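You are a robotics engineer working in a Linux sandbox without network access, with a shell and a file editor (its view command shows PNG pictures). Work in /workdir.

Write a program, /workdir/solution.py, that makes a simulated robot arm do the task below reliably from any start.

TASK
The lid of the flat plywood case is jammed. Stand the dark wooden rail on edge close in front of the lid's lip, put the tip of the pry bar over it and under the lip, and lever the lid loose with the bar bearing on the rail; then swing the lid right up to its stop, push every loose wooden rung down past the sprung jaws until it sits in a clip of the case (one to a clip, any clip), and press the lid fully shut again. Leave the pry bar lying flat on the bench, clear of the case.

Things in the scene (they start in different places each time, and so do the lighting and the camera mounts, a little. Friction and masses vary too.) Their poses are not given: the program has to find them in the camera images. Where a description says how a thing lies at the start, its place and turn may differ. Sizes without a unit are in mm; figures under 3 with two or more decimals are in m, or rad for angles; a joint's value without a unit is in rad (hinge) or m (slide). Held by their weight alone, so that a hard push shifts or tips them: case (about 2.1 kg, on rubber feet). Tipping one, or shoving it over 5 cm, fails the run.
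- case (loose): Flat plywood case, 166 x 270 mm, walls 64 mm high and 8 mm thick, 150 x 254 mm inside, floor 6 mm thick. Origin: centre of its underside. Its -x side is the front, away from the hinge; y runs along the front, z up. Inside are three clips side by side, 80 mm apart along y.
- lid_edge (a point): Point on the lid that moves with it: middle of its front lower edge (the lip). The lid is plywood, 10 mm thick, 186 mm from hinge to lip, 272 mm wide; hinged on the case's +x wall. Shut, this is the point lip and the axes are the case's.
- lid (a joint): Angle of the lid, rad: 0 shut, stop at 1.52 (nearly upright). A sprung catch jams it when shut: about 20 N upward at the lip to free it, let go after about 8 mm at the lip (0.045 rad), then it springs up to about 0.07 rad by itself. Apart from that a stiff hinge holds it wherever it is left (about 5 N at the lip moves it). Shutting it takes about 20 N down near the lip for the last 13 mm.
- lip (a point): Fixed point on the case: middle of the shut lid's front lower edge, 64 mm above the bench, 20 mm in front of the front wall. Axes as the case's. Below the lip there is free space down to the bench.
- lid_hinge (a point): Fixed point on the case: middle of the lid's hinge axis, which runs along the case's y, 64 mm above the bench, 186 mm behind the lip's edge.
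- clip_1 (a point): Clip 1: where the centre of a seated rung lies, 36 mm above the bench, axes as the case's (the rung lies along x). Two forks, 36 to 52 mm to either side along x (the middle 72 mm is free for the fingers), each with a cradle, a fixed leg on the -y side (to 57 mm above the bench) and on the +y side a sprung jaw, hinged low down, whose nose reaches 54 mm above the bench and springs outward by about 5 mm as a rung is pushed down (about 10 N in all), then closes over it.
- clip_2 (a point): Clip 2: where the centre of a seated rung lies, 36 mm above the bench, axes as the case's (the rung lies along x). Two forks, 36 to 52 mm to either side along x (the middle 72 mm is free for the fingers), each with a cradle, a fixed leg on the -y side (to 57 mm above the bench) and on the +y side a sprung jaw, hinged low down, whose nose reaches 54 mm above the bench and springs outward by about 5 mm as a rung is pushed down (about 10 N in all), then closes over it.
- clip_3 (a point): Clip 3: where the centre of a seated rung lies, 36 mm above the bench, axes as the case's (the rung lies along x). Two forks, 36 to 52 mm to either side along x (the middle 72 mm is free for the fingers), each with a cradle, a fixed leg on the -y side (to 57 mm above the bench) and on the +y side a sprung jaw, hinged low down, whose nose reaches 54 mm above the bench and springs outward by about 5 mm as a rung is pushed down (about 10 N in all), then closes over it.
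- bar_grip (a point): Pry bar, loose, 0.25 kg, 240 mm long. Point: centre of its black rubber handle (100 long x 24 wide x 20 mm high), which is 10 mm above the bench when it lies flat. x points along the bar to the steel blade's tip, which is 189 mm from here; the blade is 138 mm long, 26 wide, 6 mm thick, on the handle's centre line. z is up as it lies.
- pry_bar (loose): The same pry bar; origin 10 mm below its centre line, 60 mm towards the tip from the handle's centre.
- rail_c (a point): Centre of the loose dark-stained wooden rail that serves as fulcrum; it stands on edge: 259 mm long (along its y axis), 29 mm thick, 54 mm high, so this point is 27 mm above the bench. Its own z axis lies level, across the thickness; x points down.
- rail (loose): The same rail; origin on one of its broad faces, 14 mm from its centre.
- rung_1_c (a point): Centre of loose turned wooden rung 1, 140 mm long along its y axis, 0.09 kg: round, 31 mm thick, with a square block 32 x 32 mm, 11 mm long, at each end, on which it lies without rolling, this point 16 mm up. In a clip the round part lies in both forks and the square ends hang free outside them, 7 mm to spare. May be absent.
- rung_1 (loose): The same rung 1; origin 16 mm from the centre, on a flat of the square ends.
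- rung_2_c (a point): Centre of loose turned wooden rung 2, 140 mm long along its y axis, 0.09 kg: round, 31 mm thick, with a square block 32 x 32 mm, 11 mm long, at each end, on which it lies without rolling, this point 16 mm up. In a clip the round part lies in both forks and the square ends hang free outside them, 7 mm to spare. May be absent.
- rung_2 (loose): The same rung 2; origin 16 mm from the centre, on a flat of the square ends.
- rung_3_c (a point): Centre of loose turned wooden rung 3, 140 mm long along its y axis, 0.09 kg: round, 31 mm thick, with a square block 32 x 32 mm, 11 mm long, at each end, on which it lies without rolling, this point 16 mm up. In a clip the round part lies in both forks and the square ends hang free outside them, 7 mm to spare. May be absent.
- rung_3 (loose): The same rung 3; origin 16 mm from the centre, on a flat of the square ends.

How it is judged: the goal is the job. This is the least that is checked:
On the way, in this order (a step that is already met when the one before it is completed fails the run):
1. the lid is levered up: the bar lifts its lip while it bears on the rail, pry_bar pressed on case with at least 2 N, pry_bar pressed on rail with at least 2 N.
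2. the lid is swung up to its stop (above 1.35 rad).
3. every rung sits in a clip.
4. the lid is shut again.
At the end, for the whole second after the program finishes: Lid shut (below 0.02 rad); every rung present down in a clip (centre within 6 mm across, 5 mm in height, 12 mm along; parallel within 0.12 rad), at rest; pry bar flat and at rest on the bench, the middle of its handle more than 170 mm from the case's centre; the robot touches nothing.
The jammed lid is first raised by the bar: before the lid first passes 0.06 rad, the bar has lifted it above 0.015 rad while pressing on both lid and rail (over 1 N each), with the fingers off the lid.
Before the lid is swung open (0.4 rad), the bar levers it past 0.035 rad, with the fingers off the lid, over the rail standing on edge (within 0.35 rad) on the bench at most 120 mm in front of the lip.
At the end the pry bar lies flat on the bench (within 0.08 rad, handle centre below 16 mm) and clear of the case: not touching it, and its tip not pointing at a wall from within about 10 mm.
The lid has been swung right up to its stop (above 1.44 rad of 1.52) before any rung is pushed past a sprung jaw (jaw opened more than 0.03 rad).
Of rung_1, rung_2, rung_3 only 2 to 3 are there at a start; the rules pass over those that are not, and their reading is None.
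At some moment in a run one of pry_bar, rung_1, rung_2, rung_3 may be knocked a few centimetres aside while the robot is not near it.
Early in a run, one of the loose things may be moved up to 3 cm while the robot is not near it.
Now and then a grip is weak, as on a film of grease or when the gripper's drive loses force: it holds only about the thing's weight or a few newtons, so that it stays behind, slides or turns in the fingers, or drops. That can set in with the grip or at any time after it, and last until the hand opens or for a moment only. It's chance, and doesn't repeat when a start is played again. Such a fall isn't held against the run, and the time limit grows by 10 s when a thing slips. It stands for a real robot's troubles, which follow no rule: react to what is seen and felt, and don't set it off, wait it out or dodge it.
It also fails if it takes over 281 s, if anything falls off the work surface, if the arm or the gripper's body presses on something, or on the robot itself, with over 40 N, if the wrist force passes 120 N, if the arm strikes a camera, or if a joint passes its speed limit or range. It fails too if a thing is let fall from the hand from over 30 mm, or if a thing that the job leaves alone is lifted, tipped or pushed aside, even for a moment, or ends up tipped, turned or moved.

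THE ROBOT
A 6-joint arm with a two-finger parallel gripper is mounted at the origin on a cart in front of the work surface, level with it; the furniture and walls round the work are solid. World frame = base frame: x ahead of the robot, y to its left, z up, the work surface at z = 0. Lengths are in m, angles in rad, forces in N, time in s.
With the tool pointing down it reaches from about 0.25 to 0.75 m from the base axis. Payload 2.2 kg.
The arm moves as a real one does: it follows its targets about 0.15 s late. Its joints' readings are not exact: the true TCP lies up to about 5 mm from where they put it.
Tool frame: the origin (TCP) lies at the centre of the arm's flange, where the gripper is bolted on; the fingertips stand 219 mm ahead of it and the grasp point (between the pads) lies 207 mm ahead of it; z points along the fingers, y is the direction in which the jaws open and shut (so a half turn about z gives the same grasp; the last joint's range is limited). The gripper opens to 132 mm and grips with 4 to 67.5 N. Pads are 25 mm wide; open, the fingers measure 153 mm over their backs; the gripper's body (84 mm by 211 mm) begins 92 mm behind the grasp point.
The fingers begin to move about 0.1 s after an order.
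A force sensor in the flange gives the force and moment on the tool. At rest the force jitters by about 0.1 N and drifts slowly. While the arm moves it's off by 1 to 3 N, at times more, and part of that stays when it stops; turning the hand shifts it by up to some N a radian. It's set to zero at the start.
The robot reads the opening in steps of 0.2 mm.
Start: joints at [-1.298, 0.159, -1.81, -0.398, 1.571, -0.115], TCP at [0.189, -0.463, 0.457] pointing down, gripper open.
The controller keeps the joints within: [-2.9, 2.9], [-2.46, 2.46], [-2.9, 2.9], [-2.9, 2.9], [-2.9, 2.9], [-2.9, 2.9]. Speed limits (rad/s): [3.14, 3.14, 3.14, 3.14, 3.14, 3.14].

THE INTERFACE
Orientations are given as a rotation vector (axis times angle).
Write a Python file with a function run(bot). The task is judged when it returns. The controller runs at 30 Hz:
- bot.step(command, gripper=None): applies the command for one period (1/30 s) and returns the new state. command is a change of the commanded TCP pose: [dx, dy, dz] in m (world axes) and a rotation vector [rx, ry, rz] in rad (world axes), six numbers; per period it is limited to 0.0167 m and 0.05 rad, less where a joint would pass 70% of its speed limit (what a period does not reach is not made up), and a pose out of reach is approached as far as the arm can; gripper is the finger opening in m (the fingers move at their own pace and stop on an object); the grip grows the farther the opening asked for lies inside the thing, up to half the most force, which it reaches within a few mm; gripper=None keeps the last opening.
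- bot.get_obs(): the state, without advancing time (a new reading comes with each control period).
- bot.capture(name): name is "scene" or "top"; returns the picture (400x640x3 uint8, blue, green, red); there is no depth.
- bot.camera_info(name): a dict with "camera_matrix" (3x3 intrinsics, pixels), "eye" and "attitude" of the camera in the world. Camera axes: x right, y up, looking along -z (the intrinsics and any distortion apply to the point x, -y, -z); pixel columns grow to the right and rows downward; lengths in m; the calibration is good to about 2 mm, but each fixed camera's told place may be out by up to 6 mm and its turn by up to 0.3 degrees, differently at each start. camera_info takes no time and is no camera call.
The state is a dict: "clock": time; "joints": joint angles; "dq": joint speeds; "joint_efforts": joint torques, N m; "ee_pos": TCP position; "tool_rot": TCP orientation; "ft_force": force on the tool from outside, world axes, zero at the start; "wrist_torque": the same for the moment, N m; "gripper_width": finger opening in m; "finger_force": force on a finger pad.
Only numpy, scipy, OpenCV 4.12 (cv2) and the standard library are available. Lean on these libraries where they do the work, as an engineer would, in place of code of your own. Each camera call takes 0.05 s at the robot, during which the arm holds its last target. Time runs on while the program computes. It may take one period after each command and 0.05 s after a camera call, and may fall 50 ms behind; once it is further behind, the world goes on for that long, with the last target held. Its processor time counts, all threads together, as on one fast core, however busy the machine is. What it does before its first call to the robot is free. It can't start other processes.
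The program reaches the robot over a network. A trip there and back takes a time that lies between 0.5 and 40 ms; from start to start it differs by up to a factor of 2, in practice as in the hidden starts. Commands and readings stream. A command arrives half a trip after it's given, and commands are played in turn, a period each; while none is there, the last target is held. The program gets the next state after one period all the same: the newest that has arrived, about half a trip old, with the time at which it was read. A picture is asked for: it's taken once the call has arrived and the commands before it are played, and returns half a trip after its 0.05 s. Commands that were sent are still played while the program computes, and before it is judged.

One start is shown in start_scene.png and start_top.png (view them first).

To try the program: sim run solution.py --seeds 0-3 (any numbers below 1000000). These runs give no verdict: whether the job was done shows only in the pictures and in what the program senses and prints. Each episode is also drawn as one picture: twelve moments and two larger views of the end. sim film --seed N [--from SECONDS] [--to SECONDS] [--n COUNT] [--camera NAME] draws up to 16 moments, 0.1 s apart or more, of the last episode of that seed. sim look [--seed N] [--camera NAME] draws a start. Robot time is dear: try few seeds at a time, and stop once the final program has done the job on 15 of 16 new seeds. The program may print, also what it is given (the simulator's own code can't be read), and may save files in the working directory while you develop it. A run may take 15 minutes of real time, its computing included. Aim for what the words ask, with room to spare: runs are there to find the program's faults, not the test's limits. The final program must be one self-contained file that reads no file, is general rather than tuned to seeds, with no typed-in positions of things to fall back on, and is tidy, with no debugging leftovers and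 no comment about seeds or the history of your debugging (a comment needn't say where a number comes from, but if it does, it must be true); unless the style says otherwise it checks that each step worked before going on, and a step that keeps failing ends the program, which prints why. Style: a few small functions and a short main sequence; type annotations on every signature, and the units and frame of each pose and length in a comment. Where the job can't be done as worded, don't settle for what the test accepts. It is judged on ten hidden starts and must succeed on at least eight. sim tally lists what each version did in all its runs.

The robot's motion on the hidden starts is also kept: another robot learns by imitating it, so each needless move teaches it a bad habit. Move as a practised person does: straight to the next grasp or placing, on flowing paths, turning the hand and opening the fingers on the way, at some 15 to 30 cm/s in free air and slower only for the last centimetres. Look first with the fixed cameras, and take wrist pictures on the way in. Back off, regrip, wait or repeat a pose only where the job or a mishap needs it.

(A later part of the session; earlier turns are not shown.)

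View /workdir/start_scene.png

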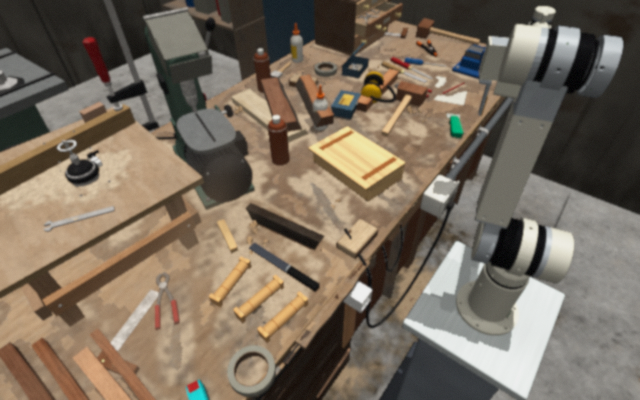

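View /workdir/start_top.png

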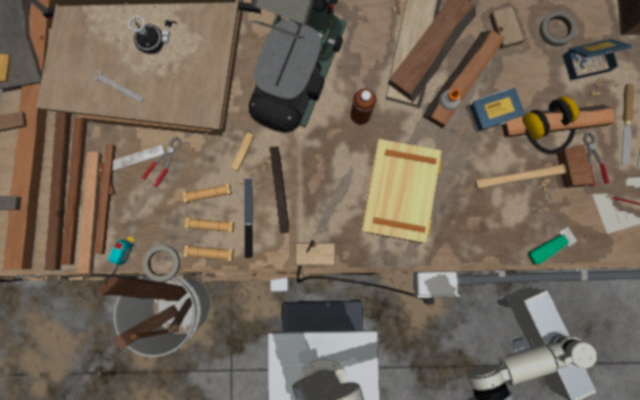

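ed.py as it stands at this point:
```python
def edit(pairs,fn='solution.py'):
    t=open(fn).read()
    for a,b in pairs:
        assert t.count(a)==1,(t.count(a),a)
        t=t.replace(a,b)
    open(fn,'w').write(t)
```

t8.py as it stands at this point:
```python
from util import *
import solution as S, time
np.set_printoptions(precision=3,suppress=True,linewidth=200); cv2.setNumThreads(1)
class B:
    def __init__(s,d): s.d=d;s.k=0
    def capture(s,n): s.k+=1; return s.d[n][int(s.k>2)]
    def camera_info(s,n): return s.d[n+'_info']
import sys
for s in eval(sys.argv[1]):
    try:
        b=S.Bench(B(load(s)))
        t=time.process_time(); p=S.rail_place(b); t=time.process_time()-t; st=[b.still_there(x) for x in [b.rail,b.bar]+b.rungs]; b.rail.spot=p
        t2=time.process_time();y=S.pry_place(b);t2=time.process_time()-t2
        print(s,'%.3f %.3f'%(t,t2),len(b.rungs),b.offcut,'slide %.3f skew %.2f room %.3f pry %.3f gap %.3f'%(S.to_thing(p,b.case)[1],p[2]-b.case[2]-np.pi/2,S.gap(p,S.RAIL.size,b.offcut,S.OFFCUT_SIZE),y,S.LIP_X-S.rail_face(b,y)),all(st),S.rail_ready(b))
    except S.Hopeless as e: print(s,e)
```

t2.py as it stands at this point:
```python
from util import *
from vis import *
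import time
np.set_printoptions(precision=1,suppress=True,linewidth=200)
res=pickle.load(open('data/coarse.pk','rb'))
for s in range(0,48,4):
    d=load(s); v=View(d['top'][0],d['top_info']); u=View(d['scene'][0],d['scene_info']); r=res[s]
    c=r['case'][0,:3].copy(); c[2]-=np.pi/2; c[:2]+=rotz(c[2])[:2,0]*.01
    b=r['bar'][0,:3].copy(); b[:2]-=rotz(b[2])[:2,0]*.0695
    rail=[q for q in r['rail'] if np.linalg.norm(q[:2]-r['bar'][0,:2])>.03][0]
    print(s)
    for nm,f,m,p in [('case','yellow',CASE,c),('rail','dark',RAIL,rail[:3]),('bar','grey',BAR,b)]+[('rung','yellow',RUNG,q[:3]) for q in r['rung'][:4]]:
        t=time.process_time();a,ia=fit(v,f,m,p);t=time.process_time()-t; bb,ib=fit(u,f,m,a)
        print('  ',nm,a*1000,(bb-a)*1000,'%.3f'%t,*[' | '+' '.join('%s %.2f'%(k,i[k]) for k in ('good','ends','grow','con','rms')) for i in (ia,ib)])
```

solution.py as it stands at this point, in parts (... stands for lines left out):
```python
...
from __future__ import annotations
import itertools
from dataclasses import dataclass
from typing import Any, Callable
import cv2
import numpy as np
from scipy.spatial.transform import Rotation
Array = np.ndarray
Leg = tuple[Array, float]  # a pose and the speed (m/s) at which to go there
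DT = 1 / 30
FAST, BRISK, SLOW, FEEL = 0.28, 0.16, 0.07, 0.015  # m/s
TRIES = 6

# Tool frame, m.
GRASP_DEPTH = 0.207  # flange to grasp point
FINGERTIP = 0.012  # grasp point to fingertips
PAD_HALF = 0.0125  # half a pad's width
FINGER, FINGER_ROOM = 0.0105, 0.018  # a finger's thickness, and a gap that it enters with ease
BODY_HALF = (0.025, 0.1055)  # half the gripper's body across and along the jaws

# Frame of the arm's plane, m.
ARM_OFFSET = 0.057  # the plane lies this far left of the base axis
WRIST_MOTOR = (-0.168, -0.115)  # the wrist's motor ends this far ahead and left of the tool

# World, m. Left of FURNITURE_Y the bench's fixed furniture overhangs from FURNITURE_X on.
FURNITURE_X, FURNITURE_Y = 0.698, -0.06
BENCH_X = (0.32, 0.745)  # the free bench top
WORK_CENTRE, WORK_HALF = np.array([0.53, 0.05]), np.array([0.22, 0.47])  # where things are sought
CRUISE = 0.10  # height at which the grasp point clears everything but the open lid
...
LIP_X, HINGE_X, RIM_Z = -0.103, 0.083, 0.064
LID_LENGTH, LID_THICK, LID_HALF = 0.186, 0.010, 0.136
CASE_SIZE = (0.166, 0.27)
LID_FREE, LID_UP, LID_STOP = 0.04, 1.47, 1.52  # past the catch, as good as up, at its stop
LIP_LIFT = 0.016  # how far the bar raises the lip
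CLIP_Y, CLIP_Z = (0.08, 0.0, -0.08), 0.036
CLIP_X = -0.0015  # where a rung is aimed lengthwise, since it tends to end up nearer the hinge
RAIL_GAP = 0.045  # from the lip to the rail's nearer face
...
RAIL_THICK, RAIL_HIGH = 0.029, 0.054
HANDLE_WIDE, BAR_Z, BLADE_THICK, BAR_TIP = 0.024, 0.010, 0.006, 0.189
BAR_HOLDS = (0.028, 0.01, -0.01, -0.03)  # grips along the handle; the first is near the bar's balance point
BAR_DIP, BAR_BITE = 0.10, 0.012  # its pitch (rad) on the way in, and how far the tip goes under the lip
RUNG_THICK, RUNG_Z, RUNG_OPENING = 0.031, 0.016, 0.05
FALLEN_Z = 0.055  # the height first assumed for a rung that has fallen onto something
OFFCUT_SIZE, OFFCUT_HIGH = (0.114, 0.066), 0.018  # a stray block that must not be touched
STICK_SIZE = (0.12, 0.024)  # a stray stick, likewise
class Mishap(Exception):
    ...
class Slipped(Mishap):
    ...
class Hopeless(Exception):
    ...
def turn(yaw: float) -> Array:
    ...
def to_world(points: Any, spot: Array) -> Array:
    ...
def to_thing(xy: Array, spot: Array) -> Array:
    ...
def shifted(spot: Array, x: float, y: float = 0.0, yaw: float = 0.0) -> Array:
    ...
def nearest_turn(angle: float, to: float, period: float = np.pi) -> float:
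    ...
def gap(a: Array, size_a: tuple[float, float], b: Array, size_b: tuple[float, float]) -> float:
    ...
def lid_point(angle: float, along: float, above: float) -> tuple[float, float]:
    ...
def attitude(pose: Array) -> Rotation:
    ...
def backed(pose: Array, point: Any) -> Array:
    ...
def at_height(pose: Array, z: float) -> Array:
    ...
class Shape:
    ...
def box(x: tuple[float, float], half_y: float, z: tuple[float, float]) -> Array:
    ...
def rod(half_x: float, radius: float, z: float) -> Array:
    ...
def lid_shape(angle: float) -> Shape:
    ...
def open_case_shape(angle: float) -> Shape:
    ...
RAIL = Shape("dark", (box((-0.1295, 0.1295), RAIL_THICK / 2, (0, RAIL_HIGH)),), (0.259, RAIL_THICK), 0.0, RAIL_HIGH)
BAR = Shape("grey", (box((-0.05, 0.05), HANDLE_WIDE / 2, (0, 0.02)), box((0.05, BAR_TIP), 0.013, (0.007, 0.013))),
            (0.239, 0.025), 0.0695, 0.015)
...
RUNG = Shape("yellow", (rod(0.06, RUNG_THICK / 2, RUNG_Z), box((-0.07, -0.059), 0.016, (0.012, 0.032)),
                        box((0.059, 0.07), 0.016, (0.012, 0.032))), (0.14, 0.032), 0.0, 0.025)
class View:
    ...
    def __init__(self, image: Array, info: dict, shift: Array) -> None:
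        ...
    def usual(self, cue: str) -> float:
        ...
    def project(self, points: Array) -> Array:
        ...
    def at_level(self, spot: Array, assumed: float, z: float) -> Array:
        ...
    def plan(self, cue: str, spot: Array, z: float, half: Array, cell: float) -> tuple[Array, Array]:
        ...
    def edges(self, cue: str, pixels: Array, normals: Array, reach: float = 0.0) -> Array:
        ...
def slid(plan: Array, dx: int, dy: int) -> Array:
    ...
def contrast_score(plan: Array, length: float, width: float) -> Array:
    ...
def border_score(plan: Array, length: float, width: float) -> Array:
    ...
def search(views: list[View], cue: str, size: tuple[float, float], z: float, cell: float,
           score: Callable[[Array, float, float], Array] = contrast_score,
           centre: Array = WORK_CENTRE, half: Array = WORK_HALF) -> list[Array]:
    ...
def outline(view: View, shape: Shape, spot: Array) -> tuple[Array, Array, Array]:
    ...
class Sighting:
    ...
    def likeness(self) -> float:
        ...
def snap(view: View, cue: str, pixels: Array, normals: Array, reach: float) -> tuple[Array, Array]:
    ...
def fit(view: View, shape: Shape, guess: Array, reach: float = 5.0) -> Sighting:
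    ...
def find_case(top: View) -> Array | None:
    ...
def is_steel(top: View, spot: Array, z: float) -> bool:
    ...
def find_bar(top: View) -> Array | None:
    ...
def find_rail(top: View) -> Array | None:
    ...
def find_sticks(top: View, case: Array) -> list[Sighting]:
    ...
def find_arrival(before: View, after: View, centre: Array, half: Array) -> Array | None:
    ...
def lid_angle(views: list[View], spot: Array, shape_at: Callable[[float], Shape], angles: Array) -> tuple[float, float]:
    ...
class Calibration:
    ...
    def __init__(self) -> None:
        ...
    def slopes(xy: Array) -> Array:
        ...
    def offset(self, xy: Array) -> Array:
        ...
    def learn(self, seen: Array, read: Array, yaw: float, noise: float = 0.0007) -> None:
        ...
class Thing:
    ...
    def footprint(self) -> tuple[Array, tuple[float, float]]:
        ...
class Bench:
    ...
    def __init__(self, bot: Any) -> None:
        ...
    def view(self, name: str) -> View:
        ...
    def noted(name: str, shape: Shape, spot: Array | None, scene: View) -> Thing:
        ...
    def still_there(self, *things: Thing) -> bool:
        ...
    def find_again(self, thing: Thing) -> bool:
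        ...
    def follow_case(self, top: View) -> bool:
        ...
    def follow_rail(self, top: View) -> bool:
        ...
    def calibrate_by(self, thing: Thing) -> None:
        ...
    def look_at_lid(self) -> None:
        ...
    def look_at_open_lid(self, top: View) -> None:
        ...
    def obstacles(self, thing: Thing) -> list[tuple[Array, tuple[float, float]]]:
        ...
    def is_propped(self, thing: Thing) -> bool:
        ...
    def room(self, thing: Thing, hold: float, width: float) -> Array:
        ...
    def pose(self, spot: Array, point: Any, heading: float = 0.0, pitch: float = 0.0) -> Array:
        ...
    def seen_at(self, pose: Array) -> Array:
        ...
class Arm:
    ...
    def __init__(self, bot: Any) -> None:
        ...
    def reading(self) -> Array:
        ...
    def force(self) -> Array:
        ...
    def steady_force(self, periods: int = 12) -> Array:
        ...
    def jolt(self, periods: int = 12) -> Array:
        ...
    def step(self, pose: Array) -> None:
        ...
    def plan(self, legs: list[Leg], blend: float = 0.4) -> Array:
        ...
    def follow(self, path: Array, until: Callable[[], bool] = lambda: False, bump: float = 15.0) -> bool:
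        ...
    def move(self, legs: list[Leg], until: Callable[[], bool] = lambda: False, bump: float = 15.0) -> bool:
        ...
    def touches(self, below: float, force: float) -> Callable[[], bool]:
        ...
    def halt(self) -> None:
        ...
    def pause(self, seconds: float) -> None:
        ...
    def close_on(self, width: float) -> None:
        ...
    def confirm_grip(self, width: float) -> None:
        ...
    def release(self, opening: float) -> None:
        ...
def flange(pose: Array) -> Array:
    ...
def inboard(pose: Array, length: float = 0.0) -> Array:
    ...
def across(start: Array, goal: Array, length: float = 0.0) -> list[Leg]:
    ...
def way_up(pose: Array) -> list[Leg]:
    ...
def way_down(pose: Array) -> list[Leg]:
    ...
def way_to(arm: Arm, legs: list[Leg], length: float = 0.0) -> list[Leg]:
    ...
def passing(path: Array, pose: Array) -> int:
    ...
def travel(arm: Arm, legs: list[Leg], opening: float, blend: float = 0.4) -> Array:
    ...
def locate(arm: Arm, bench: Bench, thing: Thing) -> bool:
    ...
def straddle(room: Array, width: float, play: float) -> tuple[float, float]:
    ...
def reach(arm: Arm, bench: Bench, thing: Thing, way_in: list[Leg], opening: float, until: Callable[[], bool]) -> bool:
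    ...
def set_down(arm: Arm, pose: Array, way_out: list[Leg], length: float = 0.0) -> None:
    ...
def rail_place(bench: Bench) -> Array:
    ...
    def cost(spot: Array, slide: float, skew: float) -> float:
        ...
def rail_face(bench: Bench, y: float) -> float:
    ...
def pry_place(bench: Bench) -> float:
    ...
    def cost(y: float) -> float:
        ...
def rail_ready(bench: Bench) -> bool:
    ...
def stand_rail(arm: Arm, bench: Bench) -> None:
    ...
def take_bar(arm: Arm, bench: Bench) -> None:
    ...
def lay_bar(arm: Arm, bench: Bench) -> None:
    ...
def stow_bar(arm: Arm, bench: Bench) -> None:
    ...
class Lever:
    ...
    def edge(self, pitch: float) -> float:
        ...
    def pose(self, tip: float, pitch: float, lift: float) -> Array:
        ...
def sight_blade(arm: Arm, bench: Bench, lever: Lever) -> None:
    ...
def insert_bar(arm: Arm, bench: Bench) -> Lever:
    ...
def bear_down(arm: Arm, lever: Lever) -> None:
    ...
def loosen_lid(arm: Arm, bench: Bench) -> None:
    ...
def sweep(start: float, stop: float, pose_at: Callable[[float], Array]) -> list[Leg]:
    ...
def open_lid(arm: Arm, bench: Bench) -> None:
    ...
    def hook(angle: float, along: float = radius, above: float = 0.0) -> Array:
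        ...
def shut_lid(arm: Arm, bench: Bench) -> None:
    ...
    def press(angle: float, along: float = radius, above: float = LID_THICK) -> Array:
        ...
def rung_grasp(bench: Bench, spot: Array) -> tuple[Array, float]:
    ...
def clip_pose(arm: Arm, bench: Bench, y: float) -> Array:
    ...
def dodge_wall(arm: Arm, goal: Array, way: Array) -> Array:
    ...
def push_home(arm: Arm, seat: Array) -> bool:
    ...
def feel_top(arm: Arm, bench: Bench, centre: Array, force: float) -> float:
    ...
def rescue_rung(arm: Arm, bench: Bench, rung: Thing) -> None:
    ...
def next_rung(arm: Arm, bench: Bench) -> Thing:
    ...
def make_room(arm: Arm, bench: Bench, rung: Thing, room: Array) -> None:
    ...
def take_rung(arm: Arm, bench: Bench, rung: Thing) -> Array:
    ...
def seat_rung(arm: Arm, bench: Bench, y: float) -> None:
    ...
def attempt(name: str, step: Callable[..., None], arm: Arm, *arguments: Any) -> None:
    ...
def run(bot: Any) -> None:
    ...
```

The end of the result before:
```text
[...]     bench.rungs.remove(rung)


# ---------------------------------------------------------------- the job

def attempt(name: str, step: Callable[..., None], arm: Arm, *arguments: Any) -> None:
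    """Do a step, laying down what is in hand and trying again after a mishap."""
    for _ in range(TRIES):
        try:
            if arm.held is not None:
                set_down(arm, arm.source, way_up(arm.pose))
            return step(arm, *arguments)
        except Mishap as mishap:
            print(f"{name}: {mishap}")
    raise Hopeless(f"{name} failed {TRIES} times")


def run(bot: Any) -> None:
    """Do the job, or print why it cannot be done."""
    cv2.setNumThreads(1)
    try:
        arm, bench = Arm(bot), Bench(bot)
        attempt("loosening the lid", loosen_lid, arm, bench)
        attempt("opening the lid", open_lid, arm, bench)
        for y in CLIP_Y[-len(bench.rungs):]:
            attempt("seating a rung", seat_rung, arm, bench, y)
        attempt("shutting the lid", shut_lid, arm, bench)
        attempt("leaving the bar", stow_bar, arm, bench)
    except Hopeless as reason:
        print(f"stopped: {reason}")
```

```bash
cd /workdir && python3 - <<'E'
from ed import edit
edit([("# half the gripper's body across and along the jaws","# the outer corners of the gripper's body, across and along the jaws")])
E
python3 t8.py "range(0,48,4)" | cut -c1-20 | tr '\n' ';'; echo; sim run solution.py --seeds 200-203
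```

```text
0 0.013 0.006 2 [ 0.;4 0.013 0.007 3 [ 0.;8 0.009 0.005 2 [ 0.;12 0.008 0.004 3 [ 0;16 0.014 0.005 2 [ 0;20 0.014 0.006 2 [ 0;24 0.008 0.004 3 [ 0;28 0.010 0.004 2 [ 0;32 0.008 0.004 2 [ 0;36 0.013 0.007 2 [ 0;40 0.012 0.007 3 [ 0;44 0.014 0.007 3 [ 0;
seed 200: ran (65.28 s, 0.47 s of it while the program computed)
  peaks (forces smoothed over 0.04 s; joint_speed as a share of its limit): {'wrist_N': 46.81, 'joint_speed': 0.43}
  printed:
    loosening the lid: the rail has moved
seed 201: ran (51.73 s, 0.68 s of it while the program computed)
  peaks (forces smoothed over 0.04 s; joint_speed as a share of its limit): {'wrist_N': 38.0, 'joint_speed': 0.45}
seed 202: stopped at 40.62 s: the arm or the gripper's body pressed on something with over 40 N (gripper body/arm wrist3 on router_table_c0) (40.62 s, 0.57 s of it while the program computed)
  peaks (forces smoothed over 0.04 s; joint_speed as a share of its limit): {'wrist_N': 43.2, 'joint_speed': 0.59}
  printed:
    loosening the lid: the thing slipped out of the fingers
    loosening the lid: the thing slipped out of the fingers
seed 203: ran (62.06 s, 0.55 s of it while the program computed)
  peaks (forces smoothed over 0.04 s; joint_speed as a share of its limit): {'wrist_N': 39.09, 'joint_speed': 0.5}
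seed 200 drawn, picture: /workdir/pics/film_70_200.png
seed 201 drawn, picture: /workdir/pics/film_70_201.png
seed 202 drawn, picture: /workdir/pics/film_70_202.png
seed 203 drawn, picture: /workdir/pics/film_70_203.png
4 run
```

View /workdir/pics/film_70_202.png

```bash
cd /workdir && sim film --seed 202 --from 10 --to 40.6 --n 16 --camera top
```

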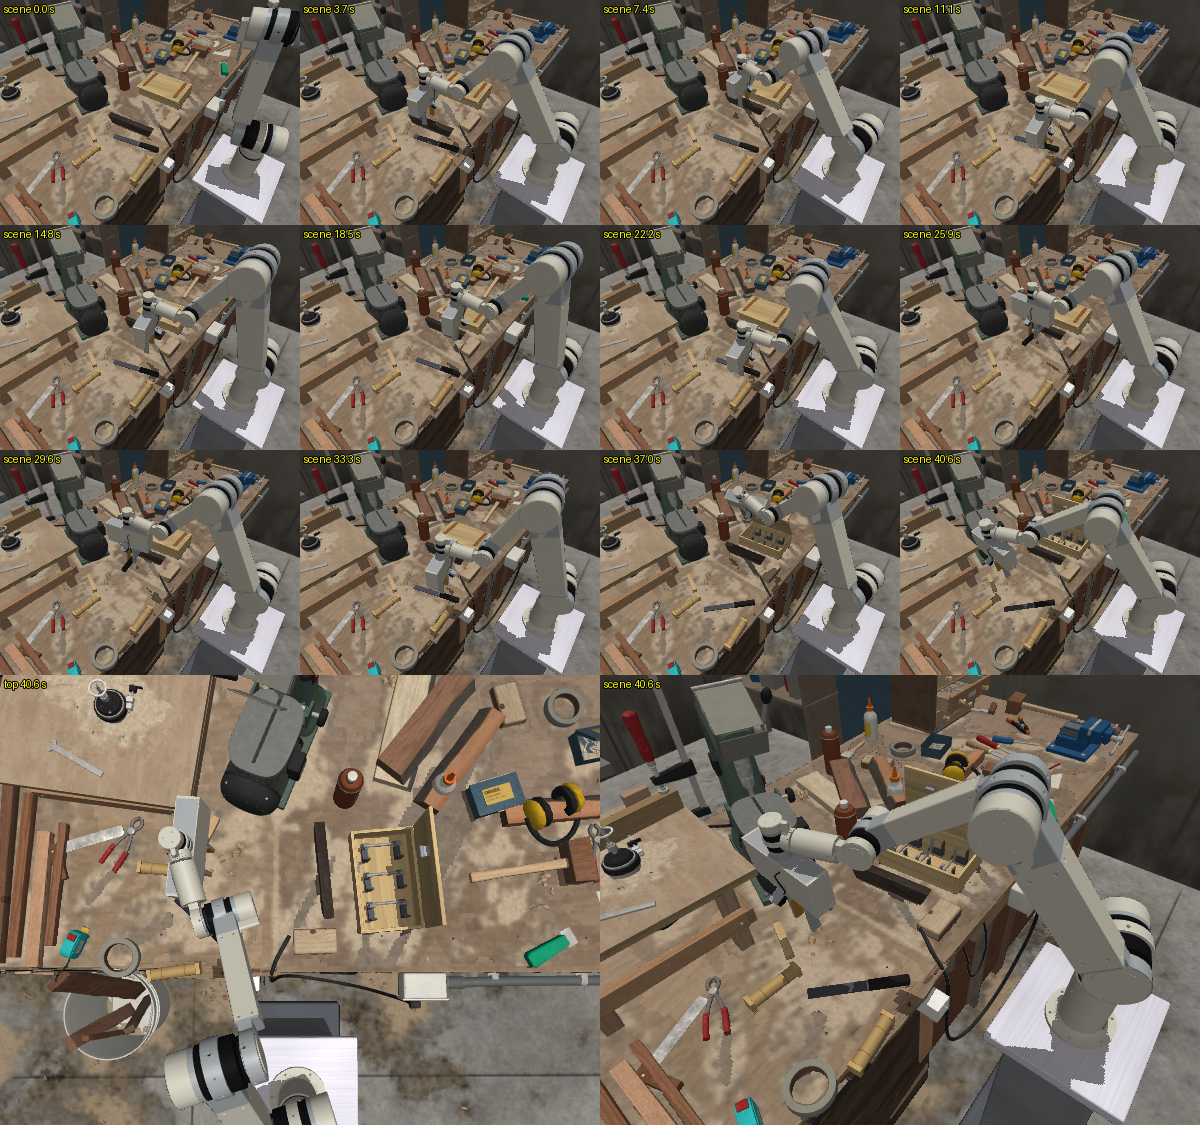

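```text
picture: /workdir/pics/part_2_202.png
```

View /workdir/pics/part_2_202.png

```bash
cd /workdir && sim film --seed 202 --from 39.6 --to 40.6 --n 6 --camera scene; cat kin.py mot.py | head -80
```

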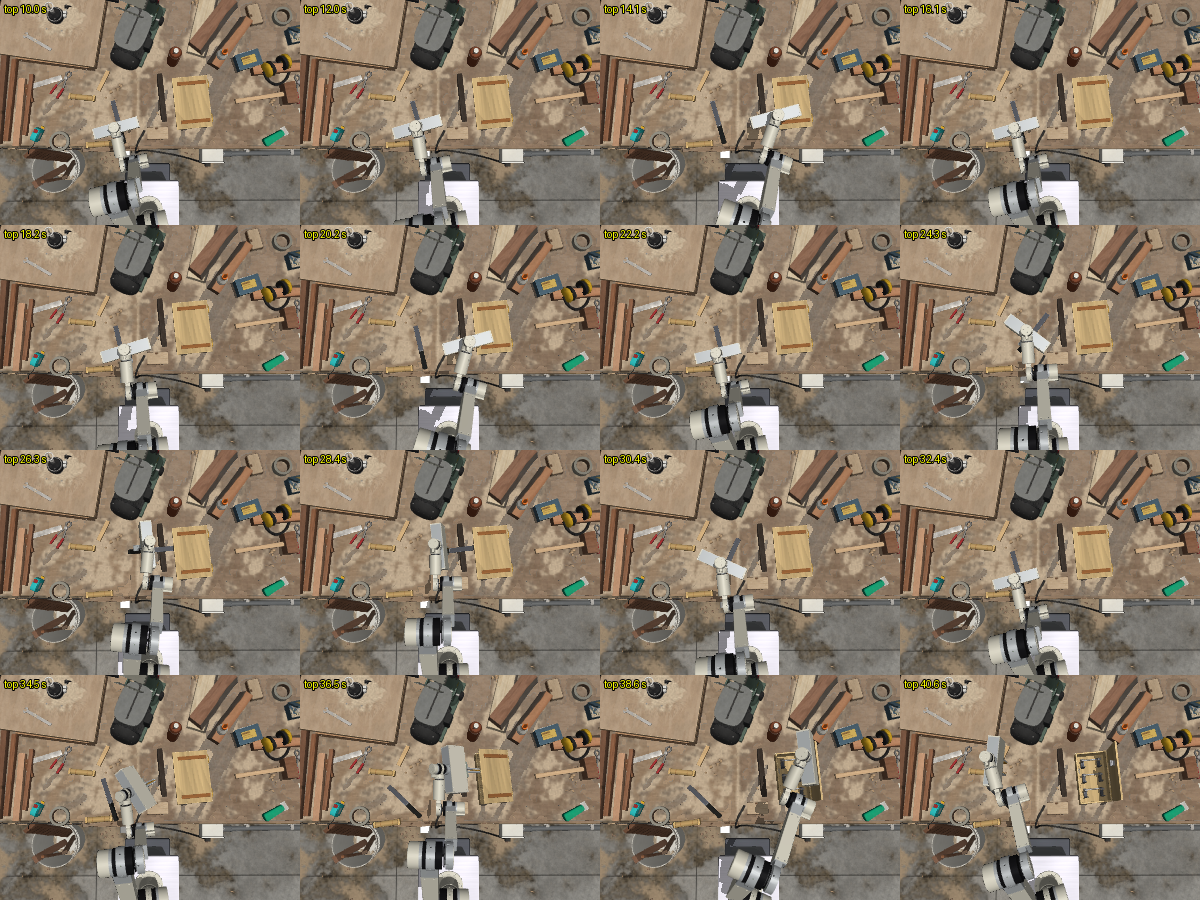

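```text
picture: /workdir/pics/part_3_202.png
from plot import *
from util import proj
from scipy.optimize import least_squares
np.set_printoptions(precision=4,suppress=True,linewidth=200)
d=pickle.load(open('logs/e2_0.pkl','rb'));A=arr(d); q=A['joints']
def fk(p,q):
    h,a,b,c,e,o,r0=p
    t2=q[:,1]; t3=t2-q[:,2]; t4=t3+q[:,3]
    r=r0+a*np.sin(t2)+b*np.sin(t3); z=h+a*np.cos(t2)+b*np.cos(t3)
    rot=lambda r,y,z:np.c_[r*np.cos(q[:,0])-y*np.sin(q[:,0]),r*np.sin(q[:,0])+y*np.cos(q[:,0]),z]
    return rot(r,o,z),rot(r+c*np.sin(t4),o,z+c*np.cos(t4))
tz=R.from_rotvec(A['tool_rot']).apply([0,0,1])
s=least_squares(lambda p:(fk(p,q)[1]+p[4]*tz-A['ee_pos']).ravel(),[.2,.4,.3,.15,.04,0.04,0]); print(s.x,np.abs(s.fun).max())
out=[]
for k in (4,5,12,13):
    i=d['im'][k]; o=i['obs']; r=R.from_rotvec(o['tool_rot']); im=cv2.resize(i['im'],None,fx=5,fy=5,interpolation=cv2.INTER_CUBIC)
    U=lambda P:((proj(i['info'],P)+.5)*5).astype(int)
    for z,col in ((0.005,(0,255,0)),(.115,(255,0,0))):
        cv2.polylines(im,[U(o['ee_pos']+r.apply([(-.025,-.1055,z),(-.025,.1055,z),(.025,.1055,z),(.025,-.1055,z)]))],True,col)
    j4,j5=fk(s.x,np.array([o['joints']])); a=o['joints'][0]
    for t in np.arange(0,.15,.02): cv2.circle(im,U(j4[0]+t*np.array([np.sin(a),-np.cos(a),0])),2,(0,0,255),-1)
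    cv2.circle(im,U(j5[0]),3,(0,0,255),-1); cv2.circle(im,U(o['ee_pos']+r.apply([0,0,.219])),3,(0,255,255),-1)
    c=U(o['ee_pos']); out.append(im[c[1]-220:c[1]+480,c[0]-330:c[0]+420])
cv2.imwrite('pics/a.png',np.vstack([np.hstack(out[:2]),np.hstack(out[2:])]))
from vis import *
DT=1/30
def frame(p): return Rotation.from_euler('xyz',[np.pi,p[4],p[3]])
def flange(p): return p[:3]-frame(p).apply([0,0,.207])
class Arm:
    def __init__(s,bot):
        s.bot=bot; s.o=bot.get_obs(); s.pose=s.measured(); s.g=None
        s.tcp=np.array(s.o['ee_pos']); s.rot=Rotation.from_rotvec(s.o['tool_rot'])
    def measured(s):
        r=Rotation.from_rotvec(s.o['tool_rot']); e=r.as_euler('xyz')
        return np.r_[s.o['ee_pos']+r.apply([0,0,.207]),e[2],e[1]]
    def step(s,p):
        t,r=flange(p),frame(p)
        s.o=s.bot.step(np.r_[t-s.tcp,(r*s.rot.inv()).as_rotvec()],gripper=s.g)
        s.tcp,s.rot,s.pose=t,r,np.array(p)
    def path(s,legs,blend=.35):
        pts=[s.pose];ts=[0]
        for p,v in legs:
            p=np.array(p,float);q=pts[-1]
            ts.append(ts[-1]+max(np.linalg.norm(p[:3]-q[:3])/v,np.linalg.norm(flange(p)-flange(q))/.35,np.linalg.norm(p[3:]-q[3:])/1.2,1e-3));pts.append(p)
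        w=np.hanning(int(blend/DT)+2)[1:-1];w/=w.sum()
        t=np.arange(-len(w)+1,ts[-1]/DT+len(w)+1)*DT
        return np.stack([np.convolve(np.interp(t,ts,c),w,'valid') for c in np.array(pts).T],1)[1:]
    def move(s,legs,stop=None):
        for p in s.path(legs):
            s.step(p)
            if stop and stop(): return True
        return False
    def wait(s,t):
        for _ in range(round(t/DT)): s.step(s.pose)
    @property
    def F(s): return np.array(s.o['ft_force'])
```

```bash
cd /workdir && cat grab.py ren.py util.py; sim run grab.py --seeds 202 > g.log; cat g.log
```

View /workdir/pics/part_3_202.png

```text
import numpy as np, cv2, pickle, time, os, hashlib
def run(bot):
    d={}
    for n in ("top","scene"):
        d[n]=[bot.capture(n) for _ in range(2)]
        d[n+"_info"]=bot.camera_info(n)
    d["obs"]=bot.get_obs()

    h="%.3f"%time.time()
    print(h, os.getcwd())
    pickle.dump(d,open("/workdir/data/g_%s.pkl"%h,"wb"))
import re,os,sys
t=open('g.log').read()
for m in re.finditer(r'seed (\d+):.*?(\d{10}\.\d{3}) ',t,re.S):
    os.rename('data/g_%s.pkl'%m[2],'data/s%s.pkl'%m[1])
import pickle,cv2,numpy as np
from scipy.spatial.transform import Rotation as R
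def load(s): return pickle.load(open(f'data/s{s}.pkl','rb'))
def proj(info,P):
    P=np.asarray(P,float)
    c=(P-info['eye'])@R.from_rotvec(info['attitude']).as_matrix()
    K=info['camera_matrix']
    return np.stack([K[0,0]*c[...,0]/-c[...,2]+K[0,2],K[1,1]*c[...,1]/c[...,2]+K[1,2]],-1)
def rect(im,info,z,x0=0.2,x1=0.8,y0=-0.45,y1=0.6,res=0.001):
    xs=np.arange(x1,x0,-res); ys=np.arange(y1,y0,-res)
    X,Y=np.meshgrid(xs,ys,indexing='ij')
    uv=proj(info,np.stack([X,Y,np.full_like(X,z)],-1)).astype(np.float32)
    return cv2.remap(im,uv[...,0],uv[...,1],cv2.INTER_CUBIC)
seed 202: ran (1.57 s)
  peaks (forces smoothed over 0.04 s; joint_speed as a share of its limit): {'wrist_N': 0.18, 'joint_speed': 0.0}
  printed:
    1799222489.974 /workdir
1 run
```

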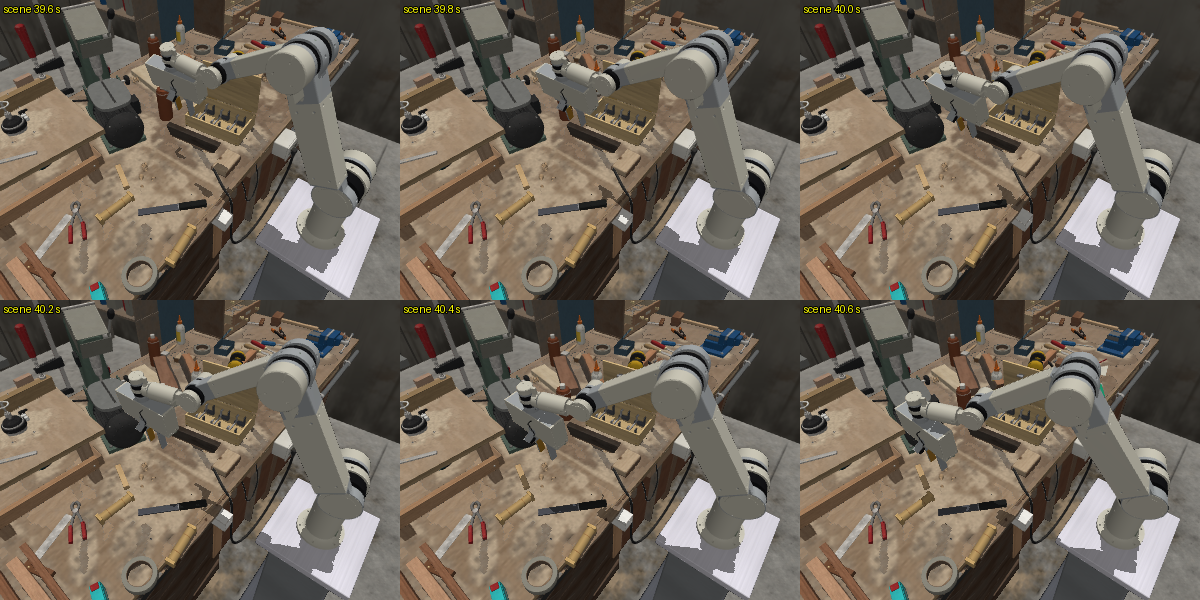

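```bash
cd /workdir && python3 ren.py; cat > t16.py <<'E'
from util import *
import solution as S, itertools
np.set_printoptions(precision=3,suppress=True,linewidth=200)
class B:
    def __init__(s,d): s.d=d
    def capture(s,n): return s.d[n][0]
    def camera_info(s,n): return s.d[n+'_info']
    def get_obs(s): return s.d['obs']
d=load(202); b=S.Bench(B(d)); a=S.Arm(B(d)); print(b.case,[r.spot for r in b.rungs],b.scene_shift)
b.rail.spot=S.rail_place(b); y=S.pry_place(b); x,z=S.lid_point(1.525,.173,0)
a.pose=S.backed(b.pose(b.case,[x,y,z],pitch=-.4),[S.PAD_HALF,0,S.FINGERTIP])
r=max(b.rungs,key=lambda r:r.spot[0]); g,_=S.rung_grasp(b,r.spot); P=a.plan(S.way_to(a,S.way_down(g)))
for p in P[::4]:
    C=p[:3]+S.attitude(p).apply(list(itertools.product((-.025,.025),(-.1055,.1055),(-.092,-.2)))); i=C[:,0].argmax(); print(p,C[i])
o=[]
for s in (202,0,4,21):
    d=load(s)
    o.append(np.vstack([rect(d[n][0],d[n+'_info'],.245,.6,.9,.1,.6,.001) for n in ('top','scene')]))
im=np.hstack(o)
for y0 in (0,300):
    for x in (.7,.72,.74): cv2.line(im,(0,y0+int((.9-x)*1000)),(2000,y0+int((.9-x)*1000)),(0,255,0) if x==.7 else (255,0,0))
cv2.imwrite('pics/a.png',im)
E
python3 t16.py
```

View /workdir/pics/a.png

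```text
[ 0.569 -0.236 -1.474] [array([0.598, 0.358, 1.473]), array([ 0.348,  0.258, -1.495])] [ 0.004 -0.007  0.   ]
[ 0.573 -0.292  0.243 -1.474 -0.4    0.   ] [ 0.677 -0.269  0.337]
[ 0.573 -0.286  0.242 -1.476 -0.396  0.   ] [ 0.677 -0.263  0.336]
[ 0.574 -0.26   0.236 -1.483 -0.38   0.001] [ 0.678 -0.24   0.331]
[ 0.575 -0.224  0.228 -1.494 -0.358  0.003] [ 0.679 -0.207  0.323]
[ 0.576 -0.188  0.22  -1.505 -0.336  0.005] [ 0.68  -0.174  0.316]
[ 0.577 -0.151  0.212 -1.516 -0.313  0.006] [ 0.681 -0.141  0.308]
[ 0.578 -0.115  0.204 -1.527 -0.291  0.008] [ 0.682 -0.107  0.3  ]
[ 0.579 -0.078  0.196 -1.538 -0.269  0.01 ] [ 0.683 -0.074  0.292]
[ 0.58  -0.042  0.188 -1.549 -0.246  0.011] [ 0.684 -0.041  0.285]
[ 0.581 -0.005  0.18  -1.56  -0.224  0.013] [ 0.685 -0.008  0.277]
[ 0.582  0.031  0.172 -1.571 -0.202  0.015] [0.686 0.025 0.269]
[ 0.583  0.067  0.164 -1.582 -0.179  0.016] [0.687 0.108 0.252]
[ 0.584  0.104  0.156 -1.592 -0.157  0.018] [0.688 0.141 0.245]
[ 0.585  0.14   0.148 -1.603 -0.134  0.02 ] [0.689 0.174 0.238]
[ 0.586  0.177  0.14  -1.614 -0.112  0.021] [0.691 0.208 0.231]
[ 0.587  0.213  0.132 -1.625 -0.09   0.023] [0.692 0.241 0.224]
[ 0.588  0.25   0.124 -1.636 -0.067  0.025] [0.693 0.274 0.217]
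[ 0.589  0.286  0.116 -1.647 -0.045  0.026] [0.694 0.308 0.21 ]
[ 0.59   0.322  0.108 -1.658 -0.023  0.028] [0.694 0.341 0.202]
[ 0.591  0.35   0.097 -1.666 -0.006  0.029] [0.696 0.366 0.192]
[ 0.593  0.359  0.079 -1.669 -0.     0.03 ] [0.697 0.374 0.174]
[ 0.595  0.359  0.059 -1.669  0.     0.03 ] [0.699 0.374 0.154]
[ 0.596  0.359  0.046 -1.669  0.     0.03 ] [0.7   0.374 0.141]
[ 0.596  0.359  0.036 -1.669  0.     0.03 ] [0.701 0.374 0.131]
[ 0.596  0.359  0.027 -1.669  0.     0.03 ] [0.701 0.374 0.122]
[ 0.597  0.359  0.019 -1.669  0.     0.03 ] [0.701 0.374 0.114]
[ 0.597  0.359  0.017 -1.669  0.     0.03 ] [0.701 0.374 0.112]
```

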